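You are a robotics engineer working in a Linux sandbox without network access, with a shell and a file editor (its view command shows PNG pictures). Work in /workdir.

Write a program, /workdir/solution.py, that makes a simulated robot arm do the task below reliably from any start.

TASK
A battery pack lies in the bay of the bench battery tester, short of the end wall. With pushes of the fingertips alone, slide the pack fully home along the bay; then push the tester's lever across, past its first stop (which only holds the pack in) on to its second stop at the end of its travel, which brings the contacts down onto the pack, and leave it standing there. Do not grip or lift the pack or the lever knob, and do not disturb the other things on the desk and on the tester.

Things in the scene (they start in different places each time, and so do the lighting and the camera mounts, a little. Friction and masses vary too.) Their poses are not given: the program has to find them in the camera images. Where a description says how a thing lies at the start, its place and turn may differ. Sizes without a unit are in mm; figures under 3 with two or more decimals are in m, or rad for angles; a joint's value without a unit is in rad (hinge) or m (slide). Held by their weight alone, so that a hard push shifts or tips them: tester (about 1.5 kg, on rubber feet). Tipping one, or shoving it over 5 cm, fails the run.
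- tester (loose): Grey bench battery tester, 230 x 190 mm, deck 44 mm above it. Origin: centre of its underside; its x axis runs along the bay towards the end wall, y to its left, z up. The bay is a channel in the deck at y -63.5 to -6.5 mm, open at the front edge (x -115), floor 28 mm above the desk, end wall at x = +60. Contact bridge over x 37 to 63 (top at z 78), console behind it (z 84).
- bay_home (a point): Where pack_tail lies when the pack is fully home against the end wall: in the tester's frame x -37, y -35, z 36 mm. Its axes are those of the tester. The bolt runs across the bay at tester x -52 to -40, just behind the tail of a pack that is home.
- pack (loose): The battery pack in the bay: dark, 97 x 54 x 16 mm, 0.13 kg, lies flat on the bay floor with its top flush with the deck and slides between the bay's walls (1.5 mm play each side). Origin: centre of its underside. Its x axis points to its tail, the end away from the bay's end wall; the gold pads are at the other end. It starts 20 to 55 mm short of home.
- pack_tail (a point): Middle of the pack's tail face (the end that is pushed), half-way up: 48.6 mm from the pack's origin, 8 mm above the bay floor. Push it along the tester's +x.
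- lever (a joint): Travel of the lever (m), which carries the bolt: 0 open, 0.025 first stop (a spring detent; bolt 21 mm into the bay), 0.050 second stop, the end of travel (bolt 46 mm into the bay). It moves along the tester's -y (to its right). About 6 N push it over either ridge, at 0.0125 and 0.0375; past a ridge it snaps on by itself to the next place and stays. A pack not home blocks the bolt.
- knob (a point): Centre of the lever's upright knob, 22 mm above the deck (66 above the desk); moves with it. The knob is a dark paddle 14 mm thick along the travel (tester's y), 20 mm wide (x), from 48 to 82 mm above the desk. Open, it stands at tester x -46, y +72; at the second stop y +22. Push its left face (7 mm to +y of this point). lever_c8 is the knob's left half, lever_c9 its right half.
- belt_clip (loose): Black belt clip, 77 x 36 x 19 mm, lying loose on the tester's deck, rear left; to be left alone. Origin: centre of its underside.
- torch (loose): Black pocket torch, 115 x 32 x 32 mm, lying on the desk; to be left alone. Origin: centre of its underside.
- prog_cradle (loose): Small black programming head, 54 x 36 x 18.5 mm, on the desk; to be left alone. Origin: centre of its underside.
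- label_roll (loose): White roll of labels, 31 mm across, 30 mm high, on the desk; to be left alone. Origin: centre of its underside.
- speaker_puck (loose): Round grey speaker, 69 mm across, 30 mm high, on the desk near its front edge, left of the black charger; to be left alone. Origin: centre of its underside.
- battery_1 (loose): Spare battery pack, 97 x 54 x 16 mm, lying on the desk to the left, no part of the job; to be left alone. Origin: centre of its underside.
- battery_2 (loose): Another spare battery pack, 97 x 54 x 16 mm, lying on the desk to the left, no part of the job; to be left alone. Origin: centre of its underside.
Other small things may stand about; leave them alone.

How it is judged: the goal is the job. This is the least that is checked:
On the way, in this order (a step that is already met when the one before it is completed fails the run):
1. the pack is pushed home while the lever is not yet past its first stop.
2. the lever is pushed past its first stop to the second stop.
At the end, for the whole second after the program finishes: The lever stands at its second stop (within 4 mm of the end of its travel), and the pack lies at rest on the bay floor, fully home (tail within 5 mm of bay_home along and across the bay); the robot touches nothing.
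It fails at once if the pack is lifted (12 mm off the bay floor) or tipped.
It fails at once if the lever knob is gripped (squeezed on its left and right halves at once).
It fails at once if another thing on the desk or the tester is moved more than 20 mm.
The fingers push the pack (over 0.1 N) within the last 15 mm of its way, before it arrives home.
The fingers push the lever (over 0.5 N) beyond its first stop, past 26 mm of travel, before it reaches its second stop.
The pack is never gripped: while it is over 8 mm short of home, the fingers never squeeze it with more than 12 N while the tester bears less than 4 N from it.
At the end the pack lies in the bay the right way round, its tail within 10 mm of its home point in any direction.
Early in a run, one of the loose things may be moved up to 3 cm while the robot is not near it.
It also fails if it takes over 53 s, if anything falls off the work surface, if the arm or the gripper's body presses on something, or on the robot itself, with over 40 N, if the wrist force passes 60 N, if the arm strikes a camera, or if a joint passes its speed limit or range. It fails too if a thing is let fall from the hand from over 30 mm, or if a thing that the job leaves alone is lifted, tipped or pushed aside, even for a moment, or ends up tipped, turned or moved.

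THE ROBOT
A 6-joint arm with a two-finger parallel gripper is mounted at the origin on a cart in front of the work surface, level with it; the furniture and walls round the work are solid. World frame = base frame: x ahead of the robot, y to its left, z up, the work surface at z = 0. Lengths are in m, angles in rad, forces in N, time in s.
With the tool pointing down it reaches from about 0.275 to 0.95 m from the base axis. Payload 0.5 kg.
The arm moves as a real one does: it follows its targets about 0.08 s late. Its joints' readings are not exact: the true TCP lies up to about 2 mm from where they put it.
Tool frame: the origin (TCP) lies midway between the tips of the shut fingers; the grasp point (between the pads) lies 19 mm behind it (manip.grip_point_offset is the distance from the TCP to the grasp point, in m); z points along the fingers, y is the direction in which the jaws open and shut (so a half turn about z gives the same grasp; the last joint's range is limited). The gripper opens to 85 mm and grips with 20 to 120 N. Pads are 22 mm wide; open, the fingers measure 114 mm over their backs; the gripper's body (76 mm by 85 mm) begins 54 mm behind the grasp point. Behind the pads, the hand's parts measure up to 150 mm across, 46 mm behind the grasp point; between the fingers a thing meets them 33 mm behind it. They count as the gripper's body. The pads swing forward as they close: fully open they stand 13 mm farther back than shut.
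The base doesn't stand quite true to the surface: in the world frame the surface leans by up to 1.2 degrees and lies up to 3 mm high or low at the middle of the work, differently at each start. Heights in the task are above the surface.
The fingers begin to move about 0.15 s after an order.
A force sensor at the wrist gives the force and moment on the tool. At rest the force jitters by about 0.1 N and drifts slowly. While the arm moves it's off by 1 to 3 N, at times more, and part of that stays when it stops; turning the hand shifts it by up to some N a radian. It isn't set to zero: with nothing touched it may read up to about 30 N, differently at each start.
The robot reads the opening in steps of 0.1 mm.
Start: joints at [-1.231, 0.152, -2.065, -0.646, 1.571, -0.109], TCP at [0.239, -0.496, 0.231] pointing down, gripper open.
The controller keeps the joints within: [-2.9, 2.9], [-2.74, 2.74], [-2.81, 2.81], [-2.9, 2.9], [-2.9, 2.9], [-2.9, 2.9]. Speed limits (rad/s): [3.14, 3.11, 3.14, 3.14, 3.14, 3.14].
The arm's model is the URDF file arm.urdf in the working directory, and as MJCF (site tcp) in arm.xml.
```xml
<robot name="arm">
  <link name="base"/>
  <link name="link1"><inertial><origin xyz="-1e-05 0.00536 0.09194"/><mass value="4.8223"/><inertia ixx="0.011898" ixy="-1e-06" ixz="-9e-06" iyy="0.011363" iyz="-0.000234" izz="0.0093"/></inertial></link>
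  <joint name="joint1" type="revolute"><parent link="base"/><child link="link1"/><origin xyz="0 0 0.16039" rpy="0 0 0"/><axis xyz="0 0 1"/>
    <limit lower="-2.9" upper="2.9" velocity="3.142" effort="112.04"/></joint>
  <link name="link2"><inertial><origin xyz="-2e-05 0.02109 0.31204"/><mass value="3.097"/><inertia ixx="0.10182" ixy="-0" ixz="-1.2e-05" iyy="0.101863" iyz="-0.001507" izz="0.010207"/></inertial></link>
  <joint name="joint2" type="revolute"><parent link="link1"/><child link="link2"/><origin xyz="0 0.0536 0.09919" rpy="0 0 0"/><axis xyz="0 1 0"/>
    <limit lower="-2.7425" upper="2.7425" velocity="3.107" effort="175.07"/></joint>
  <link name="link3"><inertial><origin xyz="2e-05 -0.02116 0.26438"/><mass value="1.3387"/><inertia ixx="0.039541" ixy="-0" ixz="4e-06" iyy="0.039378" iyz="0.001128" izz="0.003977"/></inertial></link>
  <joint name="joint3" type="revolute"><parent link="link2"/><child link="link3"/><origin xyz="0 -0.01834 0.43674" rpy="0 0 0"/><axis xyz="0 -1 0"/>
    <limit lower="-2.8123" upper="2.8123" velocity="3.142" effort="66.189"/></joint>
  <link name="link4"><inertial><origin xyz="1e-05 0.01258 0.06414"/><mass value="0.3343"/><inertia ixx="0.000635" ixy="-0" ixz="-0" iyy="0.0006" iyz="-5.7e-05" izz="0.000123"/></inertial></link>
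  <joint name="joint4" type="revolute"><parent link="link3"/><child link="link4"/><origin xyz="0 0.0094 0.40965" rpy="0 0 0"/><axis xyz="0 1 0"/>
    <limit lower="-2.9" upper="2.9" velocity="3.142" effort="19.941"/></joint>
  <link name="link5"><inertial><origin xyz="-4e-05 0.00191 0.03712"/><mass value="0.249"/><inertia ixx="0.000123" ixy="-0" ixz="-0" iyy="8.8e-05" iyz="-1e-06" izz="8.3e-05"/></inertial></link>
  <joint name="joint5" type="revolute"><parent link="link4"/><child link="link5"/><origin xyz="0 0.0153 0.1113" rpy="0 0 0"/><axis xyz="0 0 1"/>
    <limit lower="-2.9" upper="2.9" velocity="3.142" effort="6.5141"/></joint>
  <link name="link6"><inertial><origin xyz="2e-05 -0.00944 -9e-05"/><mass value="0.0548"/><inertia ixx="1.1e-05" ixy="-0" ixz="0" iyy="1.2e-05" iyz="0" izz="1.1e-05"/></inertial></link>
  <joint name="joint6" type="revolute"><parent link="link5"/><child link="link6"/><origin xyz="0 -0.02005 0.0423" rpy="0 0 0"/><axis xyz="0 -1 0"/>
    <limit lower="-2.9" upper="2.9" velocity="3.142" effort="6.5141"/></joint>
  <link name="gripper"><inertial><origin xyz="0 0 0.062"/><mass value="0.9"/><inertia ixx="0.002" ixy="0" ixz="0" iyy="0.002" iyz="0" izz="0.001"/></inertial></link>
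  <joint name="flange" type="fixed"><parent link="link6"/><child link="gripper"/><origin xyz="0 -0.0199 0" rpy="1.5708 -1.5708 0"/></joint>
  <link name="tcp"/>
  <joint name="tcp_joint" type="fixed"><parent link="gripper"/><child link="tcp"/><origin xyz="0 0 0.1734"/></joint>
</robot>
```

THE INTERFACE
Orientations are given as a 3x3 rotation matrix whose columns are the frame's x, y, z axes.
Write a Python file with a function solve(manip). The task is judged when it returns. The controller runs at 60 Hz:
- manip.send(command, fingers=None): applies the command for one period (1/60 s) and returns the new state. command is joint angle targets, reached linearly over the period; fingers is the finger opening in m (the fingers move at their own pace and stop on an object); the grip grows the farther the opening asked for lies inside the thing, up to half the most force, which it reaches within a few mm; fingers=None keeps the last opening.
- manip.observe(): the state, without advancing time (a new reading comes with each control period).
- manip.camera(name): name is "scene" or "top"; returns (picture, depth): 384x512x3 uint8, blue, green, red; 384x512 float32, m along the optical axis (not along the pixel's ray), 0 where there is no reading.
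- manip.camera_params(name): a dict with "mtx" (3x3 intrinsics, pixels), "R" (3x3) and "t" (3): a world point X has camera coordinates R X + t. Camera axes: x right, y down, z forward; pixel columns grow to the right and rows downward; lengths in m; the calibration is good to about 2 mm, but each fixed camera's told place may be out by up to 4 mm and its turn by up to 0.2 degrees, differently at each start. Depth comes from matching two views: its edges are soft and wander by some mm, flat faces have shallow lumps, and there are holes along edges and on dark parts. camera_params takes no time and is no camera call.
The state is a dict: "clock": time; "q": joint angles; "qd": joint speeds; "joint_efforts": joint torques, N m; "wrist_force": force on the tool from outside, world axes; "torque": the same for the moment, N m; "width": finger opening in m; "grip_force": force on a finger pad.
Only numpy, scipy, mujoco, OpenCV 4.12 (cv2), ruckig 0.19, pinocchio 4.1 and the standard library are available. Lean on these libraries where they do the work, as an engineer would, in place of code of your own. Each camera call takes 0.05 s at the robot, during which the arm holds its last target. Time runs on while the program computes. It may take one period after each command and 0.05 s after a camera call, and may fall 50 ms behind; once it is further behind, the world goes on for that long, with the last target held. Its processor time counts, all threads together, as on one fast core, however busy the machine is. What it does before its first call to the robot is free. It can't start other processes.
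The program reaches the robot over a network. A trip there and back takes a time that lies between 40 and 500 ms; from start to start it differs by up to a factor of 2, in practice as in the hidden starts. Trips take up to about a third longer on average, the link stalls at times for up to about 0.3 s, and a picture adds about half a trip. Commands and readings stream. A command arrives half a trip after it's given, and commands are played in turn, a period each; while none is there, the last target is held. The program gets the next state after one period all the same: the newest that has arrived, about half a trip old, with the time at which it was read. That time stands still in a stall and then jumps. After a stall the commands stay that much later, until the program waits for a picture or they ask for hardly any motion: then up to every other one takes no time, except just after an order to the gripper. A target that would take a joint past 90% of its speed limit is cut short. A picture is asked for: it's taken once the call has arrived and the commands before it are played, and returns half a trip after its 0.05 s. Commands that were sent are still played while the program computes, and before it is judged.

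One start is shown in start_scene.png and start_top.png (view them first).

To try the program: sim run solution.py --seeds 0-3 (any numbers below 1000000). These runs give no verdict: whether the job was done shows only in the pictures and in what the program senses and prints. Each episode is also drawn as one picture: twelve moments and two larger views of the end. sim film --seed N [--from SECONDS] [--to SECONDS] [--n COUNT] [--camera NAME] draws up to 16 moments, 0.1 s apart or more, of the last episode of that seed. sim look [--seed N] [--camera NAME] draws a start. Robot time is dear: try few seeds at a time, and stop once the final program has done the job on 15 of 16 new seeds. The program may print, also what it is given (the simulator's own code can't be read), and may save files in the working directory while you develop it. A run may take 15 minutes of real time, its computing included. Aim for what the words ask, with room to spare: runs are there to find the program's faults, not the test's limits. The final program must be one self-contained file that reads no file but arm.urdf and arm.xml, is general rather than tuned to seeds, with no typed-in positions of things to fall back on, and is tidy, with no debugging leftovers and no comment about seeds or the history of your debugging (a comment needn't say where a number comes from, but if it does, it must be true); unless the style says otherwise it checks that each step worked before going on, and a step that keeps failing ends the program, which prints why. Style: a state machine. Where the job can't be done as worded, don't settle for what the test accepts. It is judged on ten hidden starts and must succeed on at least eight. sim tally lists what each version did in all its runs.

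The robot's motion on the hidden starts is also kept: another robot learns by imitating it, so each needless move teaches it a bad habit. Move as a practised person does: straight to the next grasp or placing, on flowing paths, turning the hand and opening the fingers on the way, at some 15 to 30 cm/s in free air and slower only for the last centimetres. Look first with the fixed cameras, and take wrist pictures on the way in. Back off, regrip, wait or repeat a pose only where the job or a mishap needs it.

View /workdir/start_scene.png

View /workdir/start_top.png

```bash
cd /workdir; ls -la; cat arm.xml; sim --help; nproc; python -V
```

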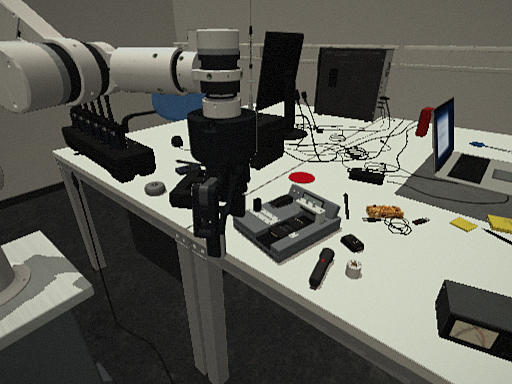

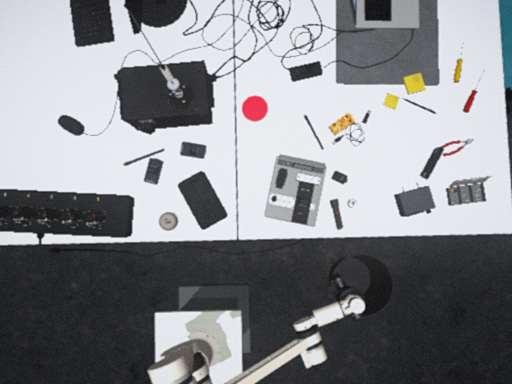

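```text
total 708
drwxr-xr-x  3 agent agent   4096 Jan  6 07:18 .
drwxr-xr-x 23 root  root    4096 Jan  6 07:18 ..
-rw-r--r--  1 agent agent   3036 Jan  1  1970 arm.urdf
-rw-r--r--  1 agent agent   2071 Jan  1  1970 arm.xml
drwxr-xr-x  2 agent agent   4096 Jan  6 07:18 pics
-rw-r--r--  1 agent agent 372170 Jan  1  1970 start_scene.png
-rw-r--r--  1 agent agent 331123 Jan  1  1970 start_top.png
<mujoco model="arm">
  <compiler angle="radian" eulerseq="XYZ"/>
  <worldbody>
    <body name="link1" pos="0 0 0.16039" euler="0 0 0">
      <joint name="joint1" axis="0 0 1" range="-2.9 2.9" armature="2.5"/>
      <inertial pos="-1e-05 0.00536 0.09194" mass="4.8223" fullinertia="0.011898 0.011363 0.0093 -1e-06 -9e-06 -0.000234"/>
      <body name="link2" pos="0 0.0536 0.09919" euler="0 0 0">
        <joint name="joint2" axis="0 1 0" range="-2.7425 2.7425" armature="6.57"/>
        <inertial pos="-2e-05 0.02109 0.31204" mass="3.097" fullinertia="0.10182 0.101863 0.010207 -0 -1.2e-05 -0.001507"/>
        <body name="link3" pos="0 -0.01834 0.43674" euler="0 0 0">
          <joint name="joint3" axis="0 -1 0" range="-2.8123 2.8123" armature="1.48"/>
          <inertial pos="2e-05 -0.02116 0.26438" mass="1.3387" fullinertia="0.039541 0.039378 0.003977 -0 4e-06 0.001128"/>
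          <body name="link4" pos="0 0.0094 0.40965" euler="0 0 0">
            <joint name="joint4" axis="0 1 0" range="-2.9 2.9" armature="0.166"/>
            <inertial pos="1e-05 0.01258 0.06414" mass="0.3343" fullinertia="0.000635 0.0006 0.000123 -0 -0 -5.7e-05"/>
            <body name="link5" pos="0 0.0153 0.1113" euler="0 0 0">
              <joint name="joint5" axis="0 0 1" range="-2.9 2.9" armature="0.0169"/>
              <inertial pos="-4e-05 0.00191 0.03712" mass="0.249" fullinertia="0.000123 8.8e-05 8.3e-05 -0 -0 -1e-06"/>
              <body name="link6" pos="0 -0.02005 0.0423" euler="0 0 0">
                <joint name="joint6" axis="0 -1 0" range="-2.9 2.9" armature="0.0121"/>
                <inertial pos="2e-05 -0.00944 -9e-05" mass="0.0548" fullinertia="1.1e-05 1.2e-05 1.1e-05 -0 0 0"/>
                <body name="gripper" pos="0 -0.0199 0" euler="1.5708 -1.5708 0">
                  <inertial pos="0 0 0.062" mass="0.9" diaginertia="0.002 0.002 0.001"/>
                  <site name="tcp" pos="0 0 0.1734"/>
                </body>
              </body>
            </body>
          </body>
        </body>
      </body>
    </body>
  </worldbody>
</mujoco>usage: sim [-h] {run,look,film,tally} ...

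positional arguments:
  {run,look,film,tally}

options:
  -h, --help            show this help message and exit
4
Python 3.13.15
```

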